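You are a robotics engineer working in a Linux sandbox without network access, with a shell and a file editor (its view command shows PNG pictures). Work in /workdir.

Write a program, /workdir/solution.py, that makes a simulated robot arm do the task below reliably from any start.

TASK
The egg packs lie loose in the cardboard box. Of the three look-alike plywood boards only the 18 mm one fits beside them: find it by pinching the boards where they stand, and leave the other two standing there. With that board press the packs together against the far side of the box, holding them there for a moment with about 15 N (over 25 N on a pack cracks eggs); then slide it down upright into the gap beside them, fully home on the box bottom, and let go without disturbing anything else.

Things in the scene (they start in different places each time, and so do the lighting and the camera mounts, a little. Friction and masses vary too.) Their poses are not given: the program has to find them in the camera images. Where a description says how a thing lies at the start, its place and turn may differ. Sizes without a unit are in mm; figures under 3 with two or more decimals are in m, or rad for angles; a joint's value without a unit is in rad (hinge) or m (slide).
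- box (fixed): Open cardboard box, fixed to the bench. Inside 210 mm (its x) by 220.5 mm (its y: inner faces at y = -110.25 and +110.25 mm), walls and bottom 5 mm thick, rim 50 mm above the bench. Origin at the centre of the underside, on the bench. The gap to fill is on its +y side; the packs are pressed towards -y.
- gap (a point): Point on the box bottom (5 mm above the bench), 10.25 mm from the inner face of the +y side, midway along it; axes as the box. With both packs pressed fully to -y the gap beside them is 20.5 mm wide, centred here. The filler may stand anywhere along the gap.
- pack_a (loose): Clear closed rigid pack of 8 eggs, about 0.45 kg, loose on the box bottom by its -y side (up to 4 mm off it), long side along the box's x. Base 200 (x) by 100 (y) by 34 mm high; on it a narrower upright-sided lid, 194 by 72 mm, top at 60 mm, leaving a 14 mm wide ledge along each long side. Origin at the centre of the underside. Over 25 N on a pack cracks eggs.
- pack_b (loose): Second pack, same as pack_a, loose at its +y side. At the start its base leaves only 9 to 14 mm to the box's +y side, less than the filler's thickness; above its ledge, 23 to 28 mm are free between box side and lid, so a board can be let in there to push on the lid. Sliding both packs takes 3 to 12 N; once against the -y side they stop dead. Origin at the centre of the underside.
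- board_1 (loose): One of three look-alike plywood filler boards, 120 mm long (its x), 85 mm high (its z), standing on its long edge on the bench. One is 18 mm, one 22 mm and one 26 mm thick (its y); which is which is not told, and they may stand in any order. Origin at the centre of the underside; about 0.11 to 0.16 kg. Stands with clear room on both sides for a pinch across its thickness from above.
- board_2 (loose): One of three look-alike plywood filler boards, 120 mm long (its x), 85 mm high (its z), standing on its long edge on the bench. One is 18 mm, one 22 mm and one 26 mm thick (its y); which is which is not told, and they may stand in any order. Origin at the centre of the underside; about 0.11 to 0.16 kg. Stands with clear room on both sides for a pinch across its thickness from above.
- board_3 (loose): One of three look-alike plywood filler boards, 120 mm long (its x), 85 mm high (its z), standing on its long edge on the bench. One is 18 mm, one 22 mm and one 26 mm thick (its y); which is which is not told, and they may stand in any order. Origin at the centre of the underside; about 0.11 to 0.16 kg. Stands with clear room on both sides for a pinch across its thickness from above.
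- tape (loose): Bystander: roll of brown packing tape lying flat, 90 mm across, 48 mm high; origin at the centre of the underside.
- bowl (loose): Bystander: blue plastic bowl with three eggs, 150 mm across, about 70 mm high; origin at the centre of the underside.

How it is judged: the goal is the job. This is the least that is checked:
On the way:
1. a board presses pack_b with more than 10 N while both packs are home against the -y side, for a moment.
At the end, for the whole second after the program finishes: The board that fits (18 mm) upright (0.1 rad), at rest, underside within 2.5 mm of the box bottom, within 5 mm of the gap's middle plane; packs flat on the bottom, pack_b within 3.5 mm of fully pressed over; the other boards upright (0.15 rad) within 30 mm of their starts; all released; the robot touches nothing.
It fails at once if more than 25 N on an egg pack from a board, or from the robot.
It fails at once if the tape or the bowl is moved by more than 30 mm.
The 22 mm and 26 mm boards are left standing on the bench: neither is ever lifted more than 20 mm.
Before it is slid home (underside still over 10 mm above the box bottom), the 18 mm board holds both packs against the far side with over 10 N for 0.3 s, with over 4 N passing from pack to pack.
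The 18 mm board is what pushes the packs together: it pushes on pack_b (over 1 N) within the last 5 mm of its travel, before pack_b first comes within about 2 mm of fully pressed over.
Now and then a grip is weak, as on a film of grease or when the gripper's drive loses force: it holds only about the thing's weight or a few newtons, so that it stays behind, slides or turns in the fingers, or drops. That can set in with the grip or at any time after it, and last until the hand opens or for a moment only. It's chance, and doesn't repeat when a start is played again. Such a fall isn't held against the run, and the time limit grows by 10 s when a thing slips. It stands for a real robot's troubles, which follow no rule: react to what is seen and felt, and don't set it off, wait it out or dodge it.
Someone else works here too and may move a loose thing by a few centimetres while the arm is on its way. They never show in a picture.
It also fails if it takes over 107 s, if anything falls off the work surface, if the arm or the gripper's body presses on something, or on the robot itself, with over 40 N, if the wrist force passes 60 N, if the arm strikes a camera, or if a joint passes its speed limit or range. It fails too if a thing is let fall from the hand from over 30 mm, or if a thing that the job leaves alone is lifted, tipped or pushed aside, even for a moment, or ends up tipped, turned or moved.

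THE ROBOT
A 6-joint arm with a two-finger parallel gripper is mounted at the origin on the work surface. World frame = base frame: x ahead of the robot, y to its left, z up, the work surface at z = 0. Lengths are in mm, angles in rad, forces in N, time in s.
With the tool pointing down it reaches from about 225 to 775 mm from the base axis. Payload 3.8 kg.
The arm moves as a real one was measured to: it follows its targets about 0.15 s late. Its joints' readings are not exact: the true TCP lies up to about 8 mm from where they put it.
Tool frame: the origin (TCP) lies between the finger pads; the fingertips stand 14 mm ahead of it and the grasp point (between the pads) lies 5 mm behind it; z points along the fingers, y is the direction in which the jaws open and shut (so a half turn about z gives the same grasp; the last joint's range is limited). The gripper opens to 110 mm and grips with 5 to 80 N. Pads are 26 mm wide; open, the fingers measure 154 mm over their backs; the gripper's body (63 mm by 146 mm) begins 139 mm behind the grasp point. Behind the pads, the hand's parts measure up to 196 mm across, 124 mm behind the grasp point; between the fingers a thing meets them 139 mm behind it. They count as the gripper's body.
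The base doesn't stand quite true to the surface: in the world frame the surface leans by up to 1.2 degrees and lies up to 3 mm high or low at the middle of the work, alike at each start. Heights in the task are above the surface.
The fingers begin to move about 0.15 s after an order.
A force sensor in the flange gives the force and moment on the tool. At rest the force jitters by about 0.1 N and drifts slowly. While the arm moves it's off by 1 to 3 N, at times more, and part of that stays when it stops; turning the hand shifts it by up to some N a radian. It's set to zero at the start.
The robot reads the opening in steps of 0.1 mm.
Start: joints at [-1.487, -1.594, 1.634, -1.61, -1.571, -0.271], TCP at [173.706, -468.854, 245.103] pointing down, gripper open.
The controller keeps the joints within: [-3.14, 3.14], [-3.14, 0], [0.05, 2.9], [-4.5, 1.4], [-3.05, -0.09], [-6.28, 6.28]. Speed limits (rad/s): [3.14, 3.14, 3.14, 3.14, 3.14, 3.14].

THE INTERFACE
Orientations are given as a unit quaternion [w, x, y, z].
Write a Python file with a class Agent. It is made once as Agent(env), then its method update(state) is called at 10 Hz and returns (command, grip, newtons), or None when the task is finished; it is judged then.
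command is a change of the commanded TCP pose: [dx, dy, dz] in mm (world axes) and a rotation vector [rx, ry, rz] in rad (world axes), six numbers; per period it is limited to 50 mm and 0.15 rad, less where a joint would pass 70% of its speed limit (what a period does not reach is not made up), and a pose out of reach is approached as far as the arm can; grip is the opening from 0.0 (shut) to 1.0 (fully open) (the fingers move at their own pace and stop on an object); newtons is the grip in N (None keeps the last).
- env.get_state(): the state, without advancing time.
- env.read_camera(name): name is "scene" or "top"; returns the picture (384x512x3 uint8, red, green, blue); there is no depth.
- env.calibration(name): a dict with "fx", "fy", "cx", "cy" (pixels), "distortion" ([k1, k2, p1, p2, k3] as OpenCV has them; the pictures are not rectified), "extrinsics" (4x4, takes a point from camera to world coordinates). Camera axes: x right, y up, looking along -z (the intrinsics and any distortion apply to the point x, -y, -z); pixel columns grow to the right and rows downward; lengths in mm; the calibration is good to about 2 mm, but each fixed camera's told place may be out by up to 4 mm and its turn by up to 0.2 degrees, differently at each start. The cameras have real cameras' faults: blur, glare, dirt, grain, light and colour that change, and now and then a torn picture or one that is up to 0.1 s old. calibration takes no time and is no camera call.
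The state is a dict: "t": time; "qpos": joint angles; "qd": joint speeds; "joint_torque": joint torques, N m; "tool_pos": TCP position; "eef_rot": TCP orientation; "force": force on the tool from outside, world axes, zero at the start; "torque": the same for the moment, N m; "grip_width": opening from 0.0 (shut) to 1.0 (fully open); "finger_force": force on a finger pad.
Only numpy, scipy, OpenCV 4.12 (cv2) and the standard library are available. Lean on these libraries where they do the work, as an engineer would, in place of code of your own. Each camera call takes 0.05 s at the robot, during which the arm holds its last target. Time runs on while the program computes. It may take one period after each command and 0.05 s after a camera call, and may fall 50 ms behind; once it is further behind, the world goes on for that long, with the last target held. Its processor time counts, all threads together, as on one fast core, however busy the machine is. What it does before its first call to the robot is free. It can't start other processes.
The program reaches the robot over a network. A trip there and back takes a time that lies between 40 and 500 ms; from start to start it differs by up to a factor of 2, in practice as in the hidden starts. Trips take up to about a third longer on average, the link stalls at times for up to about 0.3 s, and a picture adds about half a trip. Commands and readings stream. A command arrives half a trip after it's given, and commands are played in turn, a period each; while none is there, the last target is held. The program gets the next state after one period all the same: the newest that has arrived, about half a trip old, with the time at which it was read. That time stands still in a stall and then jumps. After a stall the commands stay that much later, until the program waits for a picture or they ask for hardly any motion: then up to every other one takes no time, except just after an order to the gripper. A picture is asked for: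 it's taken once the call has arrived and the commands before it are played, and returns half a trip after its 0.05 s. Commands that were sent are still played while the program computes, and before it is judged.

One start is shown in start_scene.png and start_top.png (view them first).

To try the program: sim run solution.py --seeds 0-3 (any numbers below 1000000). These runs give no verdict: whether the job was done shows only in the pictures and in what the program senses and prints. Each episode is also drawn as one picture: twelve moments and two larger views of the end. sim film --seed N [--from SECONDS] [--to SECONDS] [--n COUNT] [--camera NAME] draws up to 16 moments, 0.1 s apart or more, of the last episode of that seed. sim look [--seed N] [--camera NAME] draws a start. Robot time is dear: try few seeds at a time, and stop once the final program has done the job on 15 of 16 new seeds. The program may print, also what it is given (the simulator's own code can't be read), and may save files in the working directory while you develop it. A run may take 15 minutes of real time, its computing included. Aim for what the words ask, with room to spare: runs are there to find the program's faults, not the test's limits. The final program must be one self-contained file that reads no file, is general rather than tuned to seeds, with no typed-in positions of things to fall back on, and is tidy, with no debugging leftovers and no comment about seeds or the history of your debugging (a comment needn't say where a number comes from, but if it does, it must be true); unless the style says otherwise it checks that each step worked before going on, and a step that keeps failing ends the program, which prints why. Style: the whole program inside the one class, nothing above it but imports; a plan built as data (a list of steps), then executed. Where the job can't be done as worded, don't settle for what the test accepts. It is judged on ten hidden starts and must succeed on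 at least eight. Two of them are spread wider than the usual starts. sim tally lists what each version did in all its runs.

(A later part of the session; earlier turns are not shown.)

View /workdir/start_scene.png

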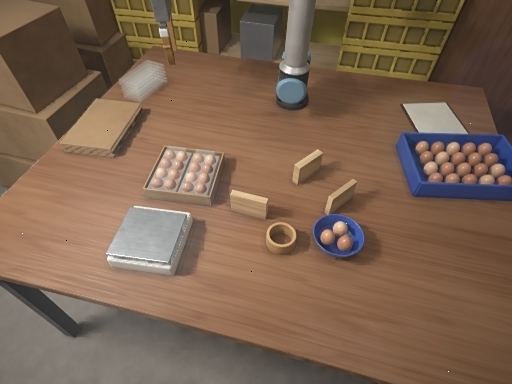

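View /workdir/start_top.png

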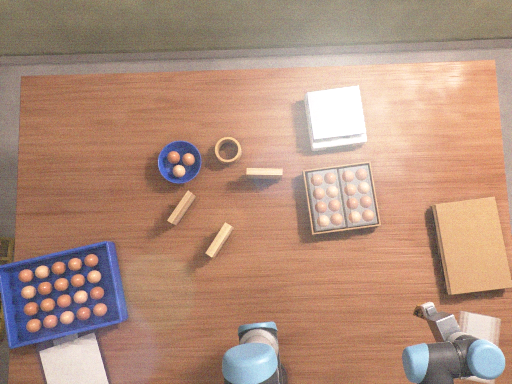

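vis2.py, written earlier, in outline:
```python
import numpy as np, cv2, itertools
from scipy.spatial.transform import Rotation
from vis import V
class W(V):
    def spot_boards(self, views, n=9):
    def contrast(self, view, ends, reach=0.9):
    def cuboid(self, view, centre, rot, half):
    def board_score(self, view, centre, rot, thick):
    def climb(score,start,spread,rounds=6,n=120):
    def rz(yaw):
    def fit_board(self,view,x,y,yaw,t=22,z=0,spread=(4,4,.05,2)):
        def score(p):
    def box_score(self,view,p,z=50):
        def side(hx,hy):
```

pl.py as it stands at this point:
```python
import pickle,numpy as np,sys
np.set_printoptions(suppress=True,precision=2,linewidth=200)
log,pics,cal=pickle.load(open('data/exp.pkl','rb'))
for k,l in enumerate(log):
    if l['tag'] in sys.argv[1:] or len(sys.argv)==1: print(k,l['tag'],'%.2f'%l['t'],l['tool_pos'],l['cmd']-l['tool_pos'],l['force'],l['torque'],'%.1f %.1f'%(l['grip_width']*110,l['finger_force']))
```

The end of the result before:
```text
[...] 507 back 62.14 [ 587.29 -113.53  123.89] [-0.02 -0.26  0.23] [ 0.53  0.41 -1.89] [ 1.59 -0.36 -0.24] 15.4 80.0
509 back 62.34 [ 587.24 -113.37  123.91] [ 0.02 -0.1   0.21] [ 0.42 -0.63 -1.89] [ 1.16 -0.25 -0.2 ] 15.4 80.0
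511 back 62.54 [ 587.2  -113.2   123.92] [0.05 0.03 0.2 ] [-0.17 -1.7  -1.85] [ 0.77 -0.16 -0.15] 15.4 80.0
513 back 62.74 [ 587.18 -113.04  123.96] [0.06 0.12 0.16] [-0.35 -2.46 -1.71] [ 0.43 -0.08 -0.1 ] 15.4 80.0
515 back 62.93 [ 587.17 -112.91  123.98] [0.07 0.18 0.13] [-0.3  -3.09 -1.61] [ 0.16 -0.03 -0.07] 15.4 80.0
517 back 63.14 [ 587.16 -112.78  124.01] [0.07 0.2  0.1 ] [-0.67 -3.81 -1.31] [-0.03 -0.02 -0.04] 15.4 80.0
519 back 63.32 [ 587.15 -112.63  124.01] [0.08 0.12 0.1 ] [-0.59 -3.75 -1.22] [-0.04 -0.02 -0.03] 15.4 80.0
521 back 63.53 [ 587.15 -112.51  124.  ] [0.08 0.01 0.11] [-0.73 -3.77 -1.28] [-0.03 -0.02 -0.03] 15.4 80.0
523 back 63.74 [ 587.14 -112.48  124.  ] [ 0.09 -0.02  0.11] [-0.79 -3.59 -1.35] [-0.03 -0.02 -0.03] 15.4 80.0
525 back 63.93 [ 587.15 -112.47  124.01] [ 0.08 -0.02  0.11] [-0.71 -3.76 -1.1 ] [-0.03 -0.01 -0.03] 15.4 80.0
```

```bash
cd /workdir; cat > v4.py <<'E'
import pickle,numpy as np,cv2
log,pics,cal=pickle.load(open('data/exp.pkl','rb'))
T=[]
for n in ('hover200','hover','low','grip','lift','over','rim','pushed'):
    im=pics[n][0]
    a=im['top'][1][110:250,190:370]; b=im['scene'][1][95:235,150:330]
    o=cv2.resize(np.hstack([a,b]),None,fx=2.7,fy=2.7,interpolation=cv2.INTER_CUBIC); cv2.putText(o,n,(5,20),0,.7,(255,255,0),2);T.append(o)
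cv2.imwrite('v0.png',np.hstack([np.vstack(T[:4]),np.vstack(T[4:])])[...,::-1])
E
python v4.py
```

View /workdir/v0.png

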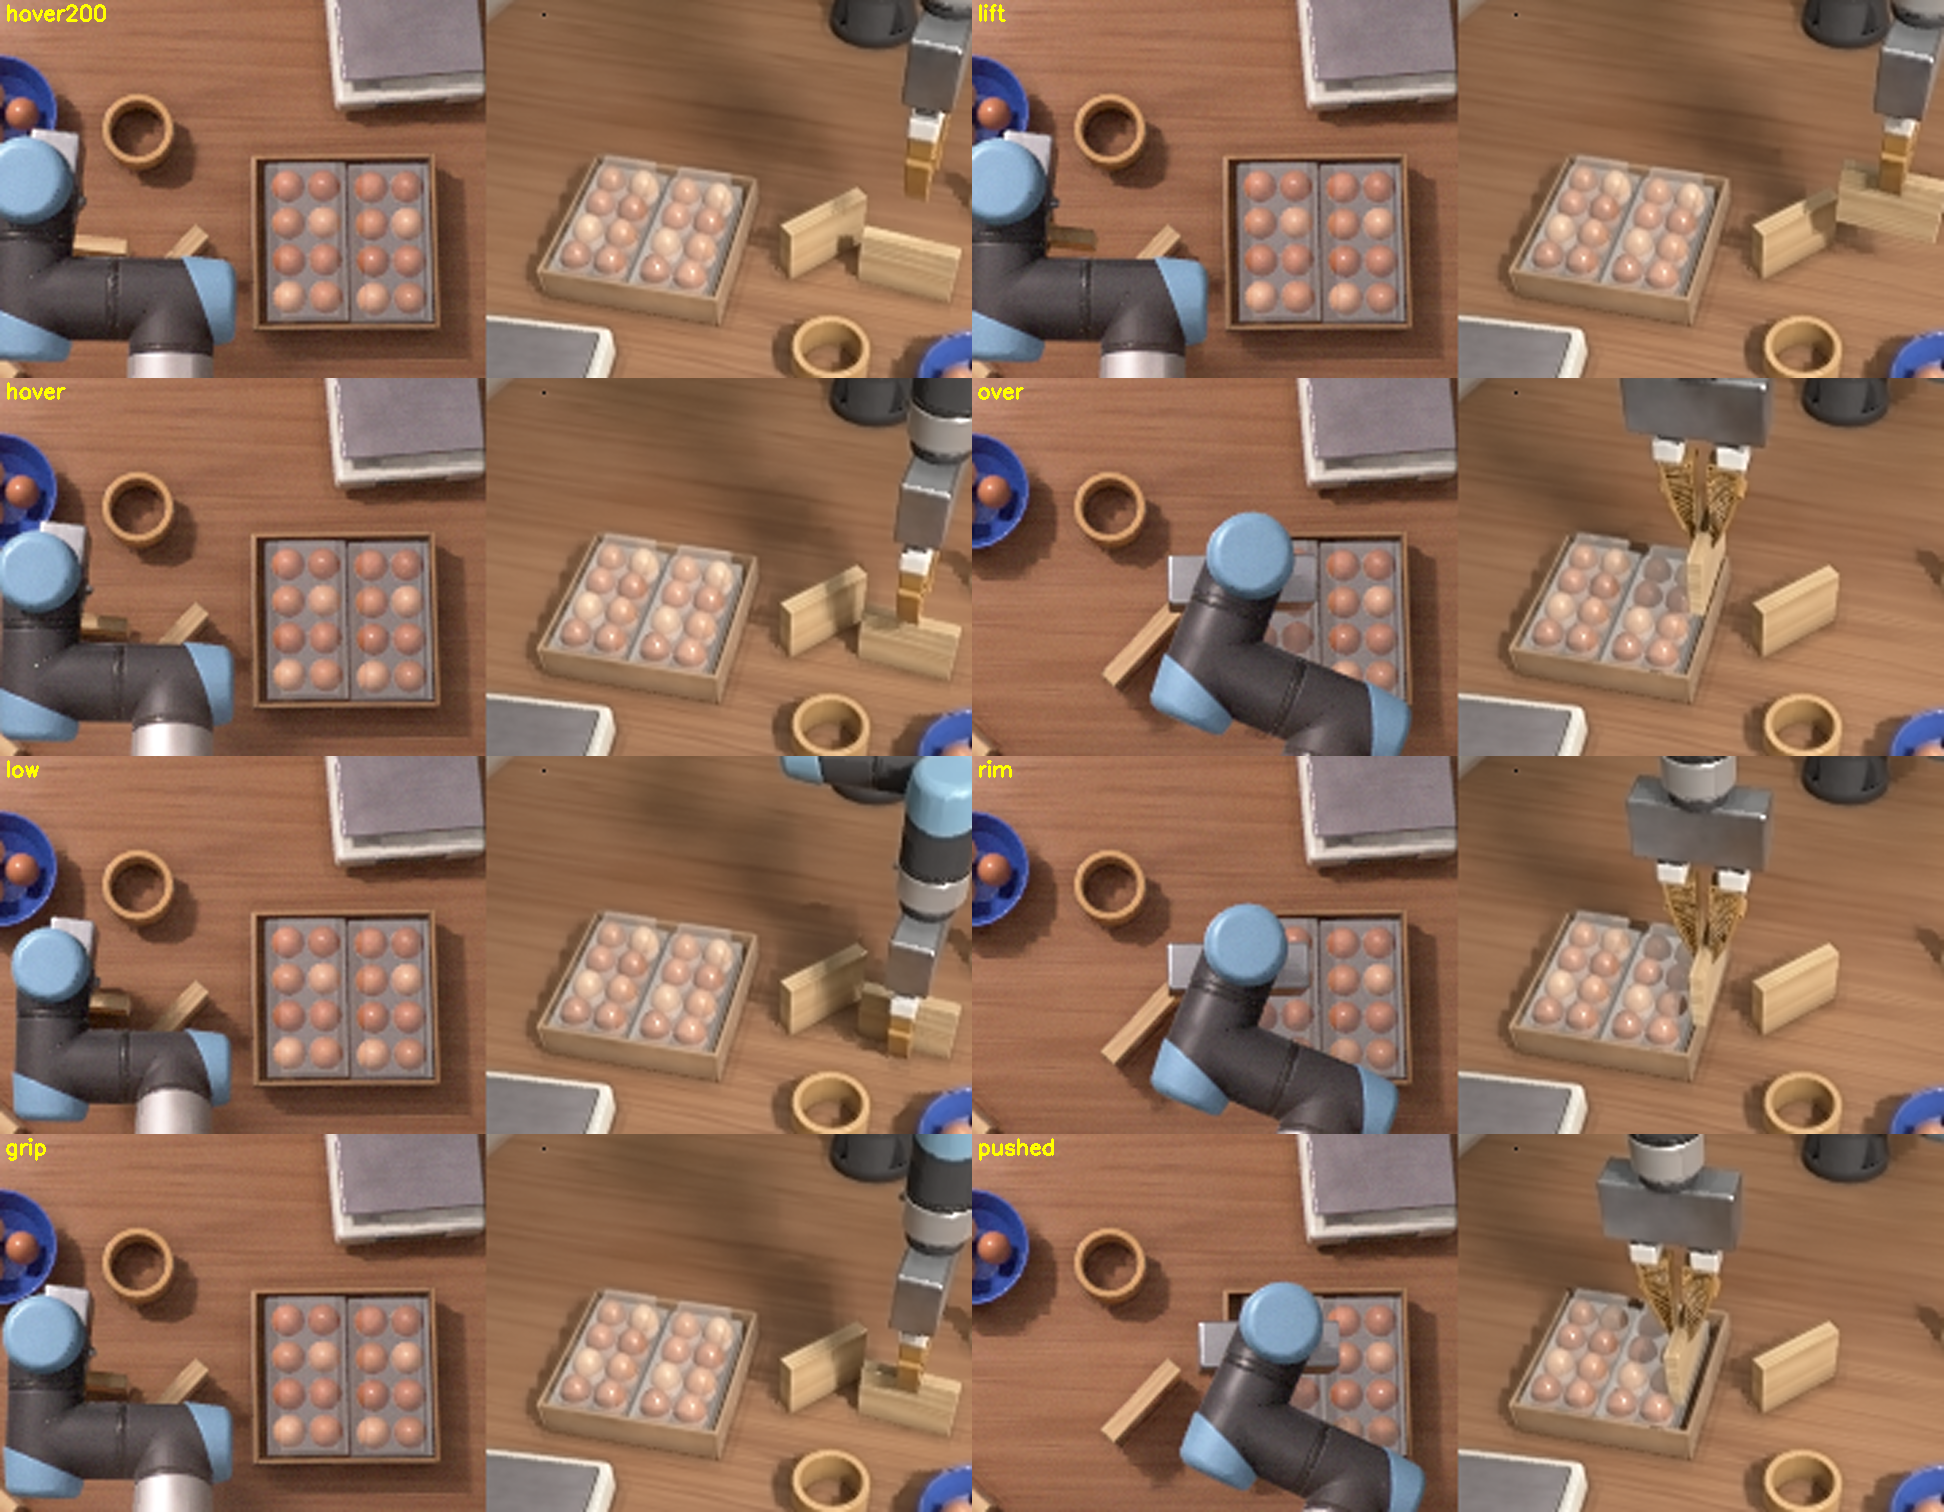

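```bash
cd /workdir; cat > t3.py <<'E'
import pickle,time,numpy as np,cv2
np.set_printoptions(suppress=True,precision=2,linewidth=200)
from vis2 import *
v=W();T=[]
for i in range(20):
    d=pickle.load(open(f'data/s{i}.pkl','rb'))
    vs=[v.view(d['cal'][c],d['im'][c]) for c in ('top','scene')]
    b=v.spot_box(vs[0]); s=np.sin(b[3]);c=np.cos(b[3])
    p0=v.climb(lambda p:v.box_score(vs[0],p),b[1:],(5,5,.03),n=250)[0]
    p1=v.climb(lambda p:v.box_score(vs[1],p,53),p0,(6,5,.005),n=250)[0]
    out=[]
    for w,p in zip(vs,(p0,p1)):
        X,Y=np.meshgrid(np.linspace(-90,90,30),np.array([105,-105,4.5,-4.5]))
        P=np.dstack([X,Y,X*0+42])@v.rz([p[2]])[0].T+[p[0],p[1],0]
        g=v.sample(w['smooth'],v.project(w,P))[...,2].mean(1); out+=[g[1]-g[0],g[2]-g[3]]
    print(i,p0,p1-p0,np.array(out))
    if i in (11,16,4,6):
        R=[]
        for w,p,z in zip(vs,(p0,p1),(50,53)):
            im=cv2.resize((np.exp(w['img'])-20).clip(0,255).astype(np.uint8),None,fx=4,fy=4,interpolation=cv2.INTER_CUBIC)
            q=np.array([(-1,-1),(1,-1),(1,1),(-1,1),(-1,-1)])*(110,115.25); q=np.c_[q,np.full(5,z)]@v.rz([p[2]])[0].T+[p[0],p[1],0]
            v.draw(w,np.stack([q[:-1],q[1:]],1),im,4); u,vv=(v.project(w,np.array([p[0],p[1],40]))*4).astype(int); R.append(im[vv-200:vv+200,u-200:u+200])
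        T.append(np.vstack(R))
cv2.imwrite('v0.png',np.hstack(T)[...,::-1])
E
python t3.py
```

View /workdir/v0.png

```text
0 [ 532.94 -211.22   -0.19] [-8.87 -0.38 -0.  ] [0.86 0.29 0.2  0.2 ]
1 [ 608.01 -258.19    0.18] [10.2  -4.09  0.  ] [0.88 0.03 0.62 0.08]
2 [ 518.15 -133.92   -0.16] [-1.55  7.15 -0.  ] [1.27 0.4  0.2  0.23]
3 [ 589.42 -198.26    0.03] [ 4.1   5.8  -0.01] [1.04 0.11 0.5  0.12]
4 [ 521.68 -169.5    -0.17] [1.75 2.79 0.01] [0.79 0.51 0.43 0.41]
5 [ 515.51 -234.7    -0.09] [ 3.79 -0.83  0.  ] [0.79 0.39 0.17 0.3 ]
6 [ 507.71 -137.77   -0.05] [3.88 4.37 0.  ] [1.08 0.31 0.54 0.23]
7 [507.17 -97.65  -0.11] [ 0.96  4.26 -0.01] [1.   0.42 0.2  0.2 ]
8 [ 533.2  -123.54    0.12] [ 6.99  2.63 -0.  ] [1.15 0.6  0.9  0.44]
9 [ 562.51 -197.92    0.11] [-3.1   4.26  0.  ] [1.   0.07 0.5  0.17]
10 [ 510.28 -244.74   -0.14] [5.41 4.8  0.  ] [0.98 0.53 0.21 0.31]
11 [ 395.73 -288.12   -0.19] [-0.17 -9.75  0.  ] [ 0.41  0.21 -0.36  0.08]
12 [ 484.22 -260.01   -0.13] [6.63 0.43 0.  ] [0.87 0.5  0.28 0.37]
13 [ 585.13 -278.42   -0.1 ] [-2.8   2.64 -0.  ] [0.67 0.19 0.19 0.23]
14 [ 502.17 -145.7     0.15] [6.8  1.58 0.  ] [0.79 0.43 0.81 0.39]
15 [ 560.61 -209.95   -0.18] [ 6.33  1.15 -0.  ] [0.7  0.46 0.27 0.42]
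16 [ 584.01 -255.87   -0.06] [ 8.44 12.4   0.  ] [0.72 0.5  0.2  0.22]
17 [ 574.29 -195.68   -0.05] [11.8  -3.34 -0.  ] [1.26 0.06 0.32 0.09]
18 [ 594.08 -286.6    -0.17] [ 6.    4.96 -0.  ] [0.53 0.21 0.26 0.08]
19 [ 456.39 -102.16   -0.17] [-4.54 -1.25 -0.  ] [0.92 0.5  0.34 0.38]
```

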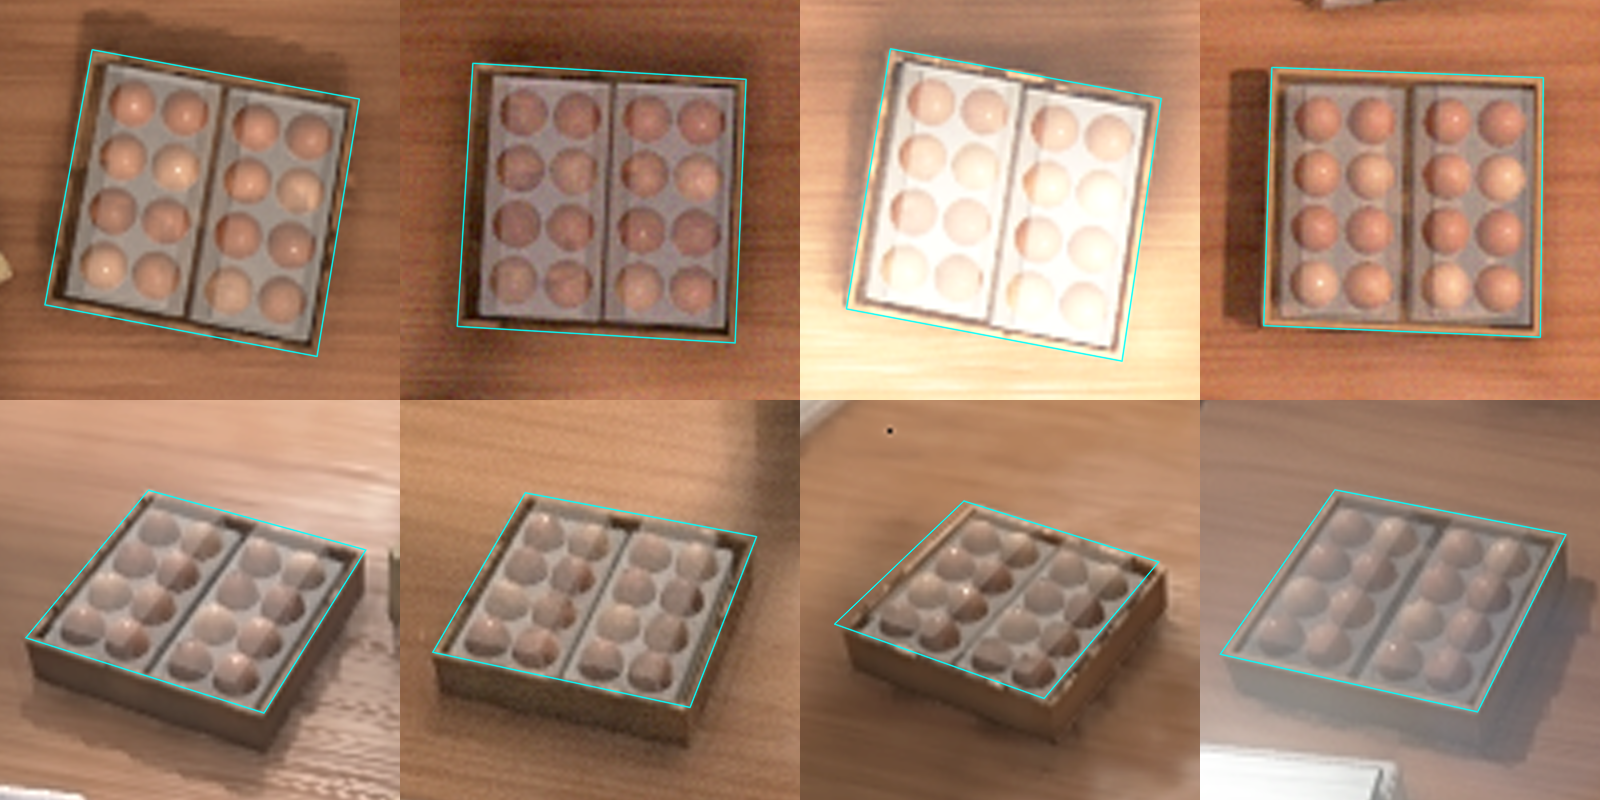

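```bash
cd /workdir; cat > solution.py <<'E'
import itertools

import cv2
import numpy as np
from scipy.spatial.transform import Rotation


class Agent:
    """Finds the 18 mm board, presses the egg packs home with it and slides it into the gap.

    The cameras give places to within about a centimetre; the rest is found by touch.
    Each step of the plan is a generator that yields one TCP target per control period and
    raises Setback, naming the step to go on from, when its check fails. Units: mm, rad, N, s.
    """

    class Setback(Exception):
        def __init__(self, why, resume=None):
            super().__init__(why)
            self.resume = resume

    # Sizes of the things, heights above the bench.
    BOARD_L, BOARD_H, FILLER_T = 120.0, 85.0, 18.0
    INNER_X, INNER_Y, WALL = 105.0, 110.25, 5.0
    FLOOR_Z, LEDGE_Z, RIM_Z, LID_Z = 5.0, 39.0, 50.0, 65.0
    LEDGE_W, GAP_W = 14.0, 20.5

    # The hand.
    STROKE, TIP = 110.0, 14.0
    LEVER = 0.375            # m from the force sensor to the lower edge of the held board
    PINCH_OPEN, PINCH_N, HOLD_N = 52.0, 10.0, 80.0
    DEPTH = 22.0             # fingertips below the board's top: they end just above the lids

    PERIOD = 0.1
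    LOOK_Z = 165.0
    PRESS_N = 15.0
    MAX_SETBACKS = 3
    AREA = (180.0, 830.0, -560.0, 560.0)     # part of the bench that is searched: x, x, y, y
    UP = np.array([0.0, 0.0, 1.0])

    def __init__(self, env):
        cv2.setNumThreads(1)
        self.env = env
        self.plan = [
            ("survey", self.survey),
            ("approach", self.approach),
            ("pinch", self.pinch),
            ("gauge", self.gauge),
            ("grip", self.grip),
            ("carry", self.carry),
            ("find rim", self.find_rim),
            ("enter slot", self.enter_slot),
            ("press", self.press),
            ("find wall", self.find_wall),
            ("slide home", self.slide_home),
            ("let go", self.let_go),
        ]
        self.state = None
        self.fresh = True
        self.opening, self.newtons = self.STROKE, self.PINCH_N
        self.holding = False
        self.boards = []
        self.box = None
        self.runner = self.execute()

    # ------------------------------------------------------------------ execution

    def update(self, state):
        if self.state is None:
            self.pos = np.array(state["tool_pos"], float)
            self.rot = Rotation.from_quat(np.roll(state["eef_rot"], -1))
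            self.park = self.pos.copy()
        else:
            self.fresh = state["t"] > self.state["t"]
        self.state = state
        target = next(self.runner, None)
        if target is None:
            return None
        pos, rot = target
        command = np.r_[pos - self.pos, (rot * self.rot.inv()).as_rotvec()]
        self.pos, self.rot = pos, rot
        return command, self.opening / self.STROKE, self.newtons

    def execute(self):
        names = [name for name, _ in self.plan]
        setbacks = dict.fromkeys(names, 0)
        index = 0
        while index < len(self.plan):
            self.step, action = self.plan[index]
            try:
                yield from action()
                index += 1
            except self.Setback as setback:
                setbacks[self.step] += 1
                self.say(f"{self.step}: {setback}")
                if setback.resume is None or setbacks[self.step] > self.MAX_SETBACKS:
                    self.say(f"giving up at step '{self.step}'")
                    return
                index = names.index(setback.resume)
        self.say("done: the 18 mm board stands in the gap")

    def say(self, text):
        print(f"[{self.state['t']:5.1f} s] {text}")

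    # ------------------------------------------------------------------ steps

    def survey(self):
        """Find the box and the boards with the arm out of the cameras' way."""
        if np.linalg.norm(self.pos - self.park) > 5:
            yield from self.rise(self.LOOK_Z)
            yield from self.move(self.park, speed=400)
        views = self.take_views("top", "scene")
        boards = self.find_boards(views)
        if len(boards) < 3:
            raise self.Setback("fewer than three boards seen", "survey")
        for old in self.boards:
            nearest = min(boards, key=lambda b: np.linalg.norm(b["pos"] - old["pos"]))
            nearest["thickness"] = old["thickness"]
        self.boards = boards
        if self.box is None:
            self.box = self.find_box(views[0], np.median([b["shift"] for b in boards], axis=0))

    def approach(self):
        """Hover over the thinnest-looking board not yet ruled out and see that it is still there."""
        left = [b for b in self.boards if b["thickness"] is None or self.fits(b["thickness"])]
        if not left:
            raise self.Setback("none of the boards is 18 mm thick")
        self.board = board = min(left, key=lambda b: (b["thickness"] is None, b["looks"]))
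        yield from self.rise(self.LOOK_Z - 30)
        self.opening = self.PINCH_OPEN
        yield from self.move(np.r_[board["pos"], self.LOOK_Z], board["yaw"], speed=400)
        if self.has_moved(board):
            raise self.Setback("the board has been moved", "survey")

    def pinch(self):
        """Measure the board's thickness where it stands."""
        level = self.BOARD_H + self.TIP
        yield from self.move(np.r_[self.pos[:2], level + 13], speed=150)
        if (yield from self.feel(-self.UP, 20, 10, 4)) is not None:
            yield from self.rise(self.LOOK_Z)
            raise self.Setback("a finger landed on something", "survey")
        yield from self.move(np.r_[self.pos[:2], level - self.DEPTH + 2], speed=60)
        width = yield from self.close(self.PINCH_N)
        self.say(f"pinched {width:.1f} mm")
        if 15 < width < 29:
            self.board["thickness"] = width
        if not self.fits(width):
            yield from self.open(self.PINCH_OPEN)
            yield from self.rise(level + 30)
            if self.board["thickness"] == width:
                raise self.Setback("too thick, trying another board", "approach")
            raise self.Setback("no board between the fingers", "survey")

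    def gauge(self):
        """Touch the board's top with the shut fingertips, so that the grip's depth is known."""
        yield from self.open(self.FILLER_T + 14)
        yield from self.move(np.r_[self.pos[:2], self.BOARD_H + self.TIP + 13], speed=100)
        self.opening = 0.0
        yield from self.wait(2)
        touch = yield from self.feel(-self.UP, 24, 6, 2.5)
        yield from self.move(self.pos + 5 * self.UP)
        if touch is None:
            yield from self.rise(self.LOOK_Z)
            raise self.Setback("the board's top was not felt", "survey")
        self.grip_z = touch[2] - self.DEPTH
        self.bench_z = touch[2] - self.TIP - self.BOARD_H

    def grip(self):
        yield from self.open(self.FILLER_T + 16)
        yield from self.move(np.r_[self.pos[:2], self.grip_z], speed=80)
        width = yield from self.close(self.HOLD_N)
        if not 12 < width < 20:
            yield from self.open(self.PINCH_OPEN)
            raise self.Setback("the board is not in the hand", "survey")
        self.holding = True

    def carry(self):
        """Lift the board over the others and bring it above the box's +y wall."""
        centre, ey = self.box["pos"], self.box["ey"]
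        above = centre + (self.INNER_Y + self.WALL / 2) * ey
        z = self.grip_z + self.BOARD_H + 20
        yield from self.move(np.r_[self.pos[:2], z], speed=200, settle=False)
        yield from self.move(np.r_[above[:2], z], self.box["yaw"], speed=250, settle=False)
        yield from self.move(np.r_[above[:2], self.grip_z + self.RIM_Z + 22], speed=100)

    def find_rim(self):
        """Set the board's lower edge on the rim, which gives the heights inside the box."""
        touch = yield from self.feel(-self.UP, 36, 7, 3)
        if touch is None:
            raise self.Setback("the rim was not felt")
        self.base_z = touch[2] - self.RIM_Z
        self.say(f"rim {self.base_z - self.grip_z:+.1f} mm from where expected")

    def enter_slot(self):
        """Feel sideways for the lid, then sink between lid and wall to just above the ledge."""
        ey = self.box["ey"]
        yield from self.move(np.r_[self.pos[:2], self.base_z + self.RIM_Z + 4])
        touch = yield from self.feel(-ey, 36, 6, 0.6)
        if touch is None:
            raise self.Setback("the lid was not felt")
        yield from self.move(np.r_[(touch + 1.0 * ey)[:2], self.pos[2]])
        touch = yield from self.feel(-self.UP, self.pos[2] - self.base_z - self.LEDGE_Z - 3.5, 4, 3)
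        if touch is not None:
            raise self.Setback("blocked")

    def press(self):
        """Push the packs home and hold them there."""
        ey = self.box["ey"]
        rest, start = self.wrench(), self.pos
        held = 0
        while held < 10:
            force = (self.wrench() - rest)[:3] @ ey
            error = self.PRESS_N - force
            held = held + self.fresh if abs(error) < 2 else 0
            speed = np.clip(0.4 * error, 1.3 if error > 1.5 else -3, 4)
            if (start - self.pos) @ ey > 24:
                raise self.Setback("the packs give no resistance")
            yield from self.tick(self.pos - ey * speed * self.PERIOD * self.fresh)
        self.say(f"packs held with {force:.1f} N")
        self.pressed = np.array(self.state["tool_pos"])

    def find_wall(self):
        """Back off until the board lies against the wall, straight above the gap."""
        ey = self.box["ey"]
        yield from self.move(self.pressed + 12 * ey, speed=25)
        touch = yield from self.feel(ey, 14, 4, 1.0)
        if touch is None:
            raise self.Setback("the wall was not felt")
        self.wall = touch
        self.say(f"play {(touch - self.pressed) @ ey:.1f}")

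    def slide_home(self):
        ey = self.box["ey"]
        yield from self.move(np.r_[(self.wall + 0.3 * ey)[:2], self.pos[2]])
        touch = yield from self.feel(-self.UP, 8, 3.5, 3.5)
        if touch is not None:
            raise self.Setback("blocked at the ledge")
        yield from self.move(self.pos - 1.5 * ey)
        touch = yield from self.feel(-self.UP, self.pos[2] - self.base_z - self.FLOOR_Z - 5, 10, 4)
        if touch is None:
            touch = yield from self.feel(-self.UP, 9, 4, 4)
        if touch is None:
            raise self.Setback("the bottom was not felt")
        self.say(f"bottom {touch[2] - self.base_z - self.FLOOR_Z:+.1f} mm from where expected")
        yield from self.move(np.r_[self.pos[:2], touch[2]])

    def let_go(self):
        yield from self.open(self.FILLER_T + 10)
        yield from self.rise(self.LOOK_Z)

    def fits(self, width):
        return abs(width - self.FILLER_T) < 2

    # ------------------------------------------------------------------ motion and touch

    def tick(self, pos=None, rot=None):
        """One control period; watches the grip while the board is held."""
        yield (self.pos if pos is None else pos), (self.rot if rot is None else rot)
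        if self.holding and self.width() < 8:
            self.holding = False
            raise self.Setback("the board has slipped out", "survey")

    def width(self):
        return self.state["grip_width"] * self.STROKE

    def wrench(self):
        return np.r_[self.state["force"], self.state["torque"]]

    def wait(self, readings):
        while readings > 0:
            yield from self.tick()
            readings -= self.fresh

    def settle(self):
        """Wait until the arm has caught up with its target, or has stopped against something."""
        still = 0
        for _ in range(30):
            before = np.array(self.state["tool_pos"])
            yield from self.tick()
            now = self.state["tool_pos"]
            if self.fresh:
                still = still + 1 if np.linalg.norm(now - before) < 0.12 else 0
            if still >= (1 if np.linalg.norm(now - self.pos) < 0.3 else 4):
                return

    def move(self, goal, yaw=None, speed=50.0, settle=True):
        """Smooth straight move; yaw is the direction of the pads' width, give or take a half turn."""
        start, start_rot, turn = self.pos, self.rot, np.zeros(3)
        if yaw is not None:
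            turns = [(Rotation.from_euler("xz", [np.pi, a]) * start_rot.inv()).as_rotvec()
                     for a in (yaw, yaw + np.pi)]
            turn = min(turns, key=np.linalg.norm)
        length = np.linalg.norm(goal - start)
        seconds = max(1.5 * length / speed, 1.5 * np.linalg.norm(turn) / 1.2, np.sqrt(length / 200))
        count = max(1, int(np.ceil(seconds / self.PERIOD)))
        for u in np.arange(1, count + 1) / count:
            u = u * u * (3 - 2 * u)
            yield from self.tick(start + u * (goal - start), Rotation.from_rotvec(u * turn) * start_rot)
        if settle:
            yield from self.settle()

    def rise(self, z):
        if self.pos[2] < z - 1:
            yield from self.move(np.r_[self.pos[:2], z], speed=200, settle=False)

    def resistance(self, direction, rest):
        """Force against a motion. Sideways it is taken from the moment, which is far less noisy."""
        change = self.wrench() - rest
        if direction[2] == 0:
            return (change[4] * direction[0] - change[3] * direction[1]) / self.LEVER
        return -change[:3] @ direction

    def feel(self, direction, distance, speed, limit):
        """Creep along direction; return the TCP's place at the first lasting contact, or None.

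        The target is never far ahead of the reported place, which bounds the force in a stall.
        """
        rest, start = self.wrench(), self.pos
        offset = (self.pos - self.state["tool_pos"]) @ direction
        stuck = 0
        while True:
            if self.resistance(direction, rest) > limit or stuck > 15:
                touch = np.array(self.state["tool_pos"]) + offset * direction
                yield from self.wait(2)
                if self.resistance(direction, rest) > 0.7 * limit or stuck > 15:
                    return touch
            left = distance - (self.pos - start) @ direction
            lead = (self.pos - self.state["tool_pos"]) @ direction - offset
            if left < 1e-6 and lead < 0.2:
                return None
            step = max(0.0, min(left, speed * self.PERIOD, 0.4 * speed - lead))
            stuck = stuck + self.fresh if step < 0.02 else 0
            yield from self.tick(self.pos + step * direction)

    def close(self, newtons):
        """Shut the fingers gently and return the width at which they stop."""
        self.newtons = newtons
        while self.opening > self.FILLER_T - 6:
            self.opening -= 5.0
            yield from self.tick()
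        self.opening = 0.0
        steady = 0
        for _ in range(25):
            before = self.width()
            yield from self.wait(1)
            touching = self.state["finger_force"] > 0.5 * newtons or self.width() < 3
            steady = steady + 1 if touching and abs(self.width() - before) < 0.15 else 0
            if steady >= 2:
                break
        return self.width()

    def open(self, opening):
        self.holding = False
        self.opening = opening
        for _ in range(25):
            yield from self.tick()
            if abs(self.width() - opening) < 2:
                return
        raise self.Setback("the fingers do not open")

    # ------------------------------------------------------------------ vision

    def take_views(self, *names):
        """Per camera, the logarithm of the median of three pictures, with its calibration."""
        views = []
        for name in names:
            a, b, c = (self.env.read_camera(name) for _ in range(3))
            median = np.maximum(np.minimum(a, b), np.minimum(np.maximum(a, b), c))
            cal = self.env.calibration(name)
            pose = np.asarray(cal["extrinsics"])
            image = cv2.GaussianBlur(np.log(median.astype(np.float32) + 20), (0, 0), 0.5)
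            views.append({"cal": cal, "pose": pose, "image": image})
        return views

    @staticmethod
    def project(view, points):
        cal, pose = view["cal"], view["pose"]
        p = (points - pose[:3, 3]) @ pose[:3, :3]
        x, y = -p[..., 0] / p[..., 2], p[..., 1] / p[..., 2]
        k1, k2, p1, p2, k3 = cal["distortion"]
        r2 = x * x + y * y
        gain = 1 + r2 * (k1 + r2 * (k2 + r2 * k3))
        u = x * gain + 2 * p1 * x * y + p2 * (r2 + 2 * x * x)
        v = y * gain + 2 * p2 * x * y + p1 * (r2 + 2 * y * y)
        return np.stack([cal["fx"] * u + cal["cx"], cal["fy"] * v + cal["cy"]], -1).astype(np.float32)

    @staticmethod
    def sample(view, pixels):
        colours = cv2.remap(view["image"], pixels.reshape(len(pixels), -1, 2), None,
                            cv2.INTER_LINEAR, borderMode=cv2.BORDER_REPLICATE)
        return colours.reshape(pixels.shape[:-1] + (3,))

    @staticmethod
    def turned(yaw):
        return Rotation.from_rotvec(np.outer(yaw, [0, 0, 1])).as_matrix()

    def plan_view(self, view, z, cell):
        """The picture laid onto the plane at height z; columns run along x, rows along y."""
        x0, x1, y0, y1 = self.AREA
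        x, y = np.meshgrid(np.arange(x0, x1, cell), np.arange(y0, y1, cell))
        return self.sample(view, self.project(view, np.dstack([x, y, np.full_like(x, z)])))

    def contrast(self, view, ends, reach):
        """Mean colour step across 3-D segments (poses, segments, 2, 3), and their pixel lengths."""
        pixels = self.project(view, ends)
        first, along = pixels[:, :, 0], pixels[:, :, 1] - pixels[:, :, 0]
        length = np.linalg.norm(along, axis=-1) + 1e-6
        across = (np.stack([-along[..., 1], along[..., 0]], -1) * (reach / length[..., None]))[:, :, None]
        points = first[:, :, None] + along[:, :, None] * np.linspace(0.08, 0.92, 8, dtype=np.float32)[:, None]
        return (self.sample(view, points + across) - self.sample(view, points - across)).mean(2), length

    @staticmethod
    def climb(score, start, spread, count=120):
        """Cross-entropy search; score takes a batch of parameter rows. Returns (best, its score)."""
        rng = np.random.default_rng(0)
        mean, spread = np.array(start, float), np.array(spread, float)
        for _ in range(6):
            trials = mean + spread * rng.standard_normal((count, len(mean)))
            trials[0] = mean
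            elite = trials[np.argsort(-score(trials))[:count // 10]]
            mean, spread = elite.mean(0), 0.75 * elite.std(0) + 0.3 * spread
        return mean, float(score(mean[None])[0])

    def find_box(self, top, shift):
        """Match the pattern of eggs in grey packs, then fit the rim; the dark strip marks +y."""
        cell, half = 4.0, 36
        plan = self.plan_view(top, self.LEDGE_Z, cell)
        greyness = plan[..., 2] - plan[..., 0]
        x, y = np.meshgrid(*2 * [np.arange(-half, half + 1) * cell])
        matches = []
        for yaw in np.radians(np.arange(-90, 90, 5)):
            u, v = np.abs(x * np.cos(yaw) + y * np.sin(yaw)), np.abs(y * np.cos(yaw) - x * np.sin(yaw))
            egg = np.hypot(np.abs(u - 47) - 23.5, np.abs(v - 52) - 21) < 18
            pattern = cv2.GaussianBlur(((u < 100) & (v < 102) & ~egg).astype(np.float32), (0, 0), 1)
            _, best, _, (i, j) = cv2.minMaxLoc(cv2.matchTemplate(greyness, pattern, cv2.TM_CCOEFF_NORMED))
            matches.append((best, self.AREA[0] + (i + half) * cell, self.AREA[2] + (j + half) * cell, yaw))
        match = max(matches)
        if match[0] < 0.45:
            raise self.Setback("the box was not seen", "survey")

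        ring = np.array([(-1, -1), (0, -1), (1, -1), (1, 0), (1, 1), (0, 1), (-1, 1), (-1, 0), (-1, -1)])
        inner = np.c_[ring * (self.INNER_X, self.INNER_Y), np.full(9, self.RIM_Z)]
        outer = inner + np.c_[ring * self.WALL, np.zeros(9)]
        rim = np.r_[np.stack([outer[:-1], outer[1:]], 1), np.stack([inner[1:], inner[:-1]], 1)]

        def placed(points, p):
            moved = points.reshape(1, -1, 3) @ self.turned(p[:, 2]).transpose(0, 2, 1)
            return (moved + (p * (1, 1, 0))[:, None]).reshape((len(p),) + points.shape)

        def score(p):
            brighter = -self.contrast(top, placed(rim, p), 0.7)[0][..., :2].mean(-1)
            return (brighter / np.sqrt(np.abs(brighter) + 0.05)).mean(1)

        fit, _ = self.climb(score, match[1:], (5, 5, 0.03), 250)
        x, y = np.meshgrid(np.linspace(-90, 90, 30), np.array([1, -1]) * (self.INNER_Y - 5))
        strips = placed(np.dstack([x, y, np.full_like(x, self.LEDGE_Z + 3)]), fit[None])[0]
        plus, minus = self.sample(top, self.project(top, strips))[..., 2].mean(1)
        yaw = fit[2] + np.pi * (plus > minus)
        return {"pos": np.r_[fit[:2] + shift, 0], "yaw": yaw, "ey": self.turned([yaw])[0][:, 1]}

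    def board_tops(self, views, count):
        """Places (score, x, y, yaw) where the views show a bright bar at the height of a board's top."""
        cell, angles = 4.0, np.radians(np.arange(0, 180, 7.5))
        plans = [self.plan_view(view, self.BOARD_H, cell) for view in views]
        green = np.dstack([plan[..., 1] for plan in plans])
        h, w = green.shape[:2]
        size = int(np.hypot(h, w))
        responses = []
        for yaw in angles:
            warp = cv2.getRotationMatrix2D((w / 2, h / 2), np.degrees(yaw), 1)
            warp[:, 2] += (size - w) / 2, (size - h) / 2
            image = cv2.warpAffine(green, warp, (size, size), borderMode=cv2.BORDER_REPLICATE)
            half, side, end = (cv2.blur(image, k) for k in ((13, 3), (27, 1), (3, 3)))
            face = np.minimum(np.roll(half, 7, 1), np.roll(half, -7, 1))
            a, b = (np.clip(face - np.roll(side, k, 0), -0.4, 0.4) for k in (4, -4))
            c, d = (np.clip(face - np.roll(end, k, 1), -0.4, 0.4) for k in (17, -17))
            bar = cv2.dilate(np.minimum(a, b) + (a + b + c + d + np.minimum(c, d)) / 2, np.ones((3, 3)))
            bar = np.sqrt(np.maximum(bar, 0)).reshape(size, size, -1).sum(2)
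            responses.append(cv2.warpAffine(bar, warp, (w, h), flags=cv2.WARP_INVERSE_MAP | cv2.INTER_LINEAR))
        score, which = np.max(responses, 0), np.argmax(responses, 0)

        blueness = cv2.blur(plans[0][..., 2] - plans[0][..., 0], (3, 3))
        blue = (blueness > np.median(blueness) + 0.9).astype(np.uint8)
        for outline in cv2.findContours(blue, cv2.RETR_EXTERNAL, cv2.CHAIN_APPROX_SIMPLE)[0]:
            cv2.fillConvexPoly(score, cv2.convexHull(outline), 0)
        found = []
        for _ in range(count):
            _, best, _, (i, j) = cv2.minMaxLoc(score)
            found.append((best, self.AREA[0] + i * cell, self.AREA[2] + j * cell, angles[which[j, i]]))
            cv2.circle(score, (i, j), 9, 0, -1)
        return found

    def board_score(self, view, centre, rot, thickness):
        """How well the visible edges of a batch of board poses lie on edges in the picture."""
        half = np.stack(np.broadcast_arrays(self.BOARD_L, thickness, self.BOARD_H), -1) / 2
        eye = (view["pose"][:3, 3] - centre[0]) @ rot[0]
        edges = []
        for axis, a, b in itertools.product(range(3), (-1, 1), (-1, 1)):
            j, k = (axis + 1) % 3, (axis + 2) % 3
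            if a * eye[j] > half[0, j] or b * eye[k] > half[0, k]:
                for span in ((-1, 0), (0, 1)) if axis == 0 else ((-1, 1),):
                    edges.append(np.roll([(end, a, b) for end in span], axis, 1))
        edges = np.array(edges)
        ends = (edges.reshape(1, -1, 3) * half[:, None]) @ rot.transpose(0, 2, 1) + centre[:, None]
        step, length = self.contrast(view, ends.reshape(len(centre), -1, 2, 3), 0.9)
        weight = np.sqrt(length[0]) * np.where(edges[:, :, 2].min(1) > 0, 1, 0.5)
        return np.sqrt(np.linalg.norm(step, axis=-1) + 0.01) @ weight / weight.sum()

    def fit_board(self, view, start, spread=(4, 4, 0.05, 2)):
        """Refine (x, y, yaw, thickness) of a standing board in one view."""
        def score(p):
            centre = np.c_[p[:, :2], np.full(len(p), self.BOARD_H / 2)]
            return self.board_score(view, centre, self.turned(p[:, 2]), np.clip(p[:, 3], 14, 30))
        return self.climb(score, start, spread)

    def overlap(self, a, b):
        """Whether two boards (x, y, yaw) would stand in each other's place."""
        first, second = (((p[0], p[1]), (self.BOARD_L - 10, 34.0), np.degrees(p[2])) for p in (a, b))
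        return cv2.rotatedRectangleIntersection(first, second)[0] != cv2.INTERSECT_NONE

    def find_boards(self, views):
        """The three best boards that both cameras show."""
        fits = []
        for bar, x, y, yaw in self.board_tops(views, 8):
            (top, top_score), (scene, scene_score) = (self.fit_board(v, (x, y, yaw, 22)) for v in views)
            if np.linalg.norm(scene[:2] - top[:2]) < 25 and abs(scene[2] - top[2]) < 0.1:
                fits.append((bar * (top_score + scene_score), top, scene))
        boards = []
        for score, top, scene in sorted(fits, key=lambda fit: -fit[0]):
            if len(boards) < 3 and not any(self.overlap(top, b["top"]) for b in boards):
                shift = (scene - top)[:2] / 2
                boards.append({"pos": top[:2] + shift, "yaw": 0.7 * top[2] + 0.3 * scene[2], "shift": shift,
                               "looks": 0.4 * top[3] + 0.6 * scene[3], "thickness": None,
                               "top": top, "scene": scene, "score": score})
        return boards

    def has_moved(self, board):
        """Compare with the survey in the scene camera, which sees under the hand."""
        view, = self.take_views("scene")
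        known = board["scene"]
        stay, stay_score = self.fit_board(view, known, (1.5, 1.5, 0.015, 0.3))
        x, y = np.meshgrid(*2 * [np.arange(-54, 55, 3.0)])
        best = (stay, 1.04 * stay_score)
        for turn in (0, -0.12, 0.12, -0.24, 0.24):
            centre = np.c_[known[0] + x.ravel(), known[1] + y.ravel(), np.full(x.size, self.BOARD_H / 2)]
            scores = self.board_score(view, centre, self.turned(np.full(x.size, known[2] + turn)),
                                      np.full(x.size, known[3]))
            fit = self.fit_board(view, (*centre[scores.argmax(), :2], known[2] + turn, known[3]), (2, 2, 0.04, 0.3))
            if not any(self.overlap(fit[0], b["scene"]) for b in self.boards if b is not board):
                best = max(best, fit, key=lambda f: f[1])
        self.say(f"look {stay_score:.2f} {best[1]:.2f} {best[0] - known}")
        return np.linalg.norm(best[0][:2] - known[:2]) > 4 or abs(best[0][2] - known[2]) > 0.08
E
cat > devtail.py <<'E'

import pickle
np.set_printoptions(suppress=True,precision=2,linewidth=200)
Base=Agent
class Env:
    def __init__(s,env,ag): s.e=env; s.ag=ag
    def calibration(s,n): return s.e.calibration(n)
    def get_state(s): return s.e.get_state()
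    def read_camera(s,n):
        im=s.e.read_camera(n); s.ag.pics.append((s.ag.step,s.ag.state['t'],n,im)); return im
class Agent(Base):
    def __init__(s,env):
        s.log=[]; s.pics=[]; s.step=''; s.cal={n:env.calibration(n) for n in ('top','scene')}
        super().__init__(Env(env,s))
    def update(s,st):
        r=super().update(st)
        s.log.append(dict(st,cmd=s.pos.copy(),tag=s.step,op=s.opening))
        if r is None or (st['t']>104 and len(s.log)%10==0):
            key=int(abs(s.cal['top']['extrinsics'][0,3])*1000)
            pickle.dump((s.log,s.pics,s.cal),open(f'/workdir/data/run_{key}.pkl','wb'))
            if r is None:
                T=[(l['tag'],round(l['t'],1)) for a,l in zip([{'tag':0}]+s.log,s.log) if a['tag']!=l['tag']]
                print('key',key,' '.join(f'{a}@{b}' for a,b in T))
                P={}
                for l in s.log: P[l['tag']]=max(P.get(l['tag'],0),round(float(np.linalg.norm(l['force']))))
                print('peaks',{k:v for k,v in P.items() if v>7})
        return r
E
cat > mk.sh <<'E'
cat solution.py devtail.py > dev.py
E
cat > pl.py <<'E'
import pickle,numpy as np,sys
np.set_printoptions(suppress=True,precision=2,linewidth=200,floatmode='fixed')
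log,pics,cal=pickle.load(open(f'data/run_{sys.argv[1]}.pkl','rb'))
a,b=map(float,sys.argv[2:4]); n=int(sys.argv[4]) if len(sys.argv)>4 else 1
for l in log[::n]:
    if a<=l['t']<=b: print(l['tag'],'%.2f'%l['t'],l['tool_pos'].round(1),(l['cmd']-l['tool_pos']).round(1),l['force'].round(1),l['torque'],'%.1f %.1f'%(l['grip_width']*110,l['finger_force']))
E
cat > t4.py <<'E'
import pickle,time,numpy as np,cv2
np.set_printoptions(suppress=True,precision=1,linewidth=200)
from solution import Agent
class E:
    def __init__(s,d): s.d=d; s.k=0
    def calibration(s,n): return s.d['cal'][n]
    def read_camera(s,n): s.k+=1; return s.d['im'][n][s.k%3]
for i in range(20):
    a=Agent(E(pickle.load(open(f'data/s{i}.pkl','rb')))); t=time.process_time()
    vs=a.take_views('top','scene'); B=a.find_boards(vs); bx=a.find_box(vs[0],np.zeros(2))
    print(i,round(time.process_time()-t,2),bx['pos'],round(np.degrees(bx['yaw']),1),[(b['pos'].round().tolist(),round(float(b['looks']),1),round(b['score'],2)) for b in B])
E
python t4.py; sh mk.sh; sim run dev.py --seeds 0-3
```

```text
0 0.37 [ 533.  -211.2    0. ] -11.2 [([372.0, 323.0], 22.0, 3.26), ([650.0, 87.0], 18.1, 2.97), ([577.0, 2.0], 25.8, 2.76)]
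1 0.29 [ 608.  -258.2    0. ] 10.4 [([619.0, 176.0], 25.8, 4.15), ([498.0, 8.0], 17.7, 3.69), ([529.0, 221.0], 23.6, 3.41)]
2 0.29 [ 518.2 -133.9    0. ] -9.4 [([545.0, 270.0], 22.6, 3.94), ([418.0, 138.0], 28.2, 3.74), ([509.0, 152.0], 17.8, 3.24)]
3 0.29 [ 589.4 -198.3    0. ] 2.0 [([563.0, 1.0], 21.3, 3.55), ([448.0, 255.0], 26.4, 3.45), ([578.0, 136.0], 16.5, 3.22)]
4 0.35 [ 521.7 -169.5    0. ] -9.9 [([436.0, 47.0], 18.4, 3.39), ([657.0, 132.0], 23.0, 3.24), ([459.0, 194.0], 25.2, 2.82)]
5 0.3 [ 515.6 -234.7    0. ] -5.0 [([512.0, 151.0], 19.0, 3.94), ([410.0, 348.0], 22.0, 3.73), ([597.0, 30.0], 25.7, 3.24)]
6 0.3 [ 507.7 -137.8    0. ] -2.7 [([483.0, 149.0], 23.1, 3.23), ([622.0, 318.0], 25.4, 2.94), ([417.0, 223.0], 17.6, 2.76)]
7 0.29 [507.2 -97.6   0. ] -6.2 [([393.0, 251.0], 17.9, 3.71), ([411.0, 125.0], 22.0, 3.54), ([653.0, 191.0], 25.8, 3.5)]
8 0.29 [ 533.2 -123.5    0. ] 6.6 [([489.0, 97.0], 26.9, 3.85), ([686.0, 194.0], 18.7, 3.64), ([568.0, 157.0], 22.1, 3.53)]
9 0.29 [ 562.5 -197.9    0. ] 6.2 [([431.0, -14.0], 26.6, 3.68), ([524.0, 203.0], 18.8, 3.27), ([405.0, 260.0], 24.0, 2.91)]
10 0.29 [ 510.3 -244.8    0. ] -8.2 [([438.0, -6.0], 26.7, 3.86), ([514.0, 230.0], 22.2, 3.78), ([558.0, 147.0], 19.7, 3.71)]
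11 0.29 [ 395.7 -288.1    0. ] -10.8 [([526.0, 140.0], 19.0, 3.3), ([653.0, 140.0], 22.1, 2.91), ([589.0, 336.0], 25.1, 2.37)]
12 0.31 [ 484.2 -260.     0. ] -7.5 [([474.0, 91.0], 22.5, 3.65), ([622.0, 216.0], 17.6, 3.54), ([444.0, 357.0], 26.3, 2.99)]
13 0.29 [ 585.1 -278.4    0. ] -5.5 [([519.0, -31.0], 26.3, 3.71), ([494.0, 87.0], 21.8, 3.66), ([557.0, 316.0], 17.5, 3.3)]
14 0.29 [ 502.2 -145.7    0. ] 8.3 [([581.0, 178.0], 22.1, 3.27), ([441.0, 193.0], 26.2, 3.13), ([448.0, 369.0], 17.2, 2.56)]
15 0.29 [ 560.6 -210.     0. ] -10.4 [([641.0, 129.0], 25.4, 3.0), ([391.0, 327.0], 23.0, 2.8), ([413.0, 175.0], 17.9, 2.43)]
16 0.29 [ 584.  -255.9    0. ] -3.6 [([587.0, 173.0], 26.2, 3.76), ([495.0, 118.0], 22.5, 2.99), ([452.0, 351.0], 17.3, 2.07)]
17 0.29 [ 574.3 -195.7    0. ] -3.1 [([438.0, 253.0], 17.4, 3.45), ([511.0, 69.0], 22.6, 3.04), ([523.0, 333.0], 25.4, 2.95)]
18 0.29 [ 594.1 -286.6    0. ] -9.5 [([441.0, 43.0], 17.0, 2.98), ([414.0, 231.0], 22.5, 2.63), ([613.0, -5.0], 26.7, 2.48)]
19 0.29 [ 456.4 -102.2    0. ] -9.9 [([528.0, 153.0], 18.9, 4.06), ([538.0, 80.0], 27.3, 3.89), ([493.0, 243.0], 22.9, 3.37)]
seed 0: ran (55.73 s, 0.38 s of it while the program computed)
  peaks (forces smoothed over 0.04 s; joint_speed as a share of its limit): {'wrist_N': 26.15, 'joint_speed': 0.49}
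  printed:
    [  5.0 s] look 0.76 0.79 [-0.14 -0.96  0.02 -0.79]
    [ 11.7 s] pinched 17.2 mm
    [ 26.3 s] rim +0.4 mm from where expected
    [ 40.9 s] packs held with 15.9 N
    [ 44.5 s] play 18.4
    [ 53.0 s] bottom -0.1 mm from where expected
    [ 54.3 s] done: the 18 mm board stands in the gap
    key 404986 approach@0.0 pinch@5.0 gauge@11.7 grip@16.3 carry@18.9 find rim@22.1 enter slot@26.3 press@35.7 find wall@40.9 slide home@44.5 let go@53.2
    peaks {'approach': 13, 'pinch': 13, 'gauge': 18, 'grip': 13, 'carry': 20, 'find rim': 20, 'enter slot': 29, 'press': 19, 'find wall': 21, 'slide home': 25, 'let go': 25}
seed 1: ran (57.48 s, 0.4 s of it while the program computed)
  peaks (forces smoothed over 0.04 s; joint_speed as a share of its limit): {'wrist_N': 23.27, 'joint_speed': 0.31}
  printed:
    [  4.3 s] look 0.68 0.70 [-0.28  0.07  0.    0.08]
    [ 10.9 s] pinched 17.3 mm
    [ 25.5 s] rim +1.2 mm from where expected
    [ 41.1 s] packs held with 15.0 N
    [ 45.3 s] play 21.0
    [ 54.6 s] bottom +0.1 mm from where expected
    [ 56.1 s] done: the 18 mm board stands in the gap
    key 390079 approach@0.0 pinch@4.3 gauge@10.9 grip@15.4 carry@18.9 find rim@22.0 enter slot@25.5 press@35.8 find wall@41.1 slide home@45.3 let go@55.0
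    peaks {'approach': 10, 'pinch': 11, 'gauge': 20, 'grip': 10, 'carry': 11, 'find rim': 17, 'enter slot': 25, 'press': 25, 'find wall': 25, 'slide home': 19, 'let go': 11}
seed 2: ran (60.1 s, 0.43 s of it while the program computed)
  peaks (forces smoothed over 0.04 s; joint_speed as a share of its limit): {'wrist_N': 38.04, 'joint_speed': 0.38}; upsets: ['board_1 was moved 19 mm at 5.0 s']
  printed:
    [  5.4 s] look 0.60 0.62 [ 0.28  0.05 -0.    0.43]
    [ 12.9 s] pinched 17.2 mm
    [ 28.3 s] rim +0.5 mm from where expected
    [ 43.8 s] packs held with 16.3 N
    [ 47.7 s] play 18.6
    [ 57.1 s] bottom -0.0 mm from where expected
    [ 58.5 s] done: the 18 mm board stands in the gap
    key 399772 approach@0.0 pinch@5.4 gauge@12.9 grip@18.1 carry@20.9 find rim@23.9 enter slot@28.3 press@39.0 find wall@43.8 slide home@47.7 let go@57.4
    peaks {'gauge': 16, 'find rim': 19, 'enter slot': 39, 'press': 19, 'find wall': 19, 'slide home': 27, 'let go': 29}
seed 3: ran (55.49 s, 0.36 s of it while the program computed)
  peaks (forces smoothed over 0.04 s; joint_speed as a share of its limit): {'wrist_N': 25.15, 'joint_speed': 0.39}; upsets: ['board_1 was moved 25 mm at 3.2 s']
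  printed:
    [  4.9 s] look 0.60 0.63 [ 0.06  0.03  0.   -0.12]
    [ 11.5 s] pinched 17.2 mm
    [ 26.1 s] rim +1.1 mm from where expected
    [ 39.4 s] packs held with 15.7 N
    [ 43.0 s] play 18.2
    [ 52.3 s] bottom -0.0 mm from where expected
    [ 54.0 s] done: the 18 mm board stands in the gap
    key 413042 approach@0.0 pinch@4.9 gauge@11.5 grip@16.3 carry@18.8 find rim@22.6 enter slot@26.1 press@34.9 find wall@39.4 slide home@43.0 let go@52.8
    peaks {'gauge': 10, 'find rim': 13, 'enter slot': 25, 'press': 13, 'find wall': 13, 'slide home': 18}
seed 0 drawn, picture: /workdir/pics/film_26_0.png
seed 1 drawn, picture: /workdir/pics/film_26_1.png
seed 2 drawn, picture: /workdir/pics/film_26_2.png
seed 3 drawn, picture: /workdir/pics/film_26_3.png
4 run
```

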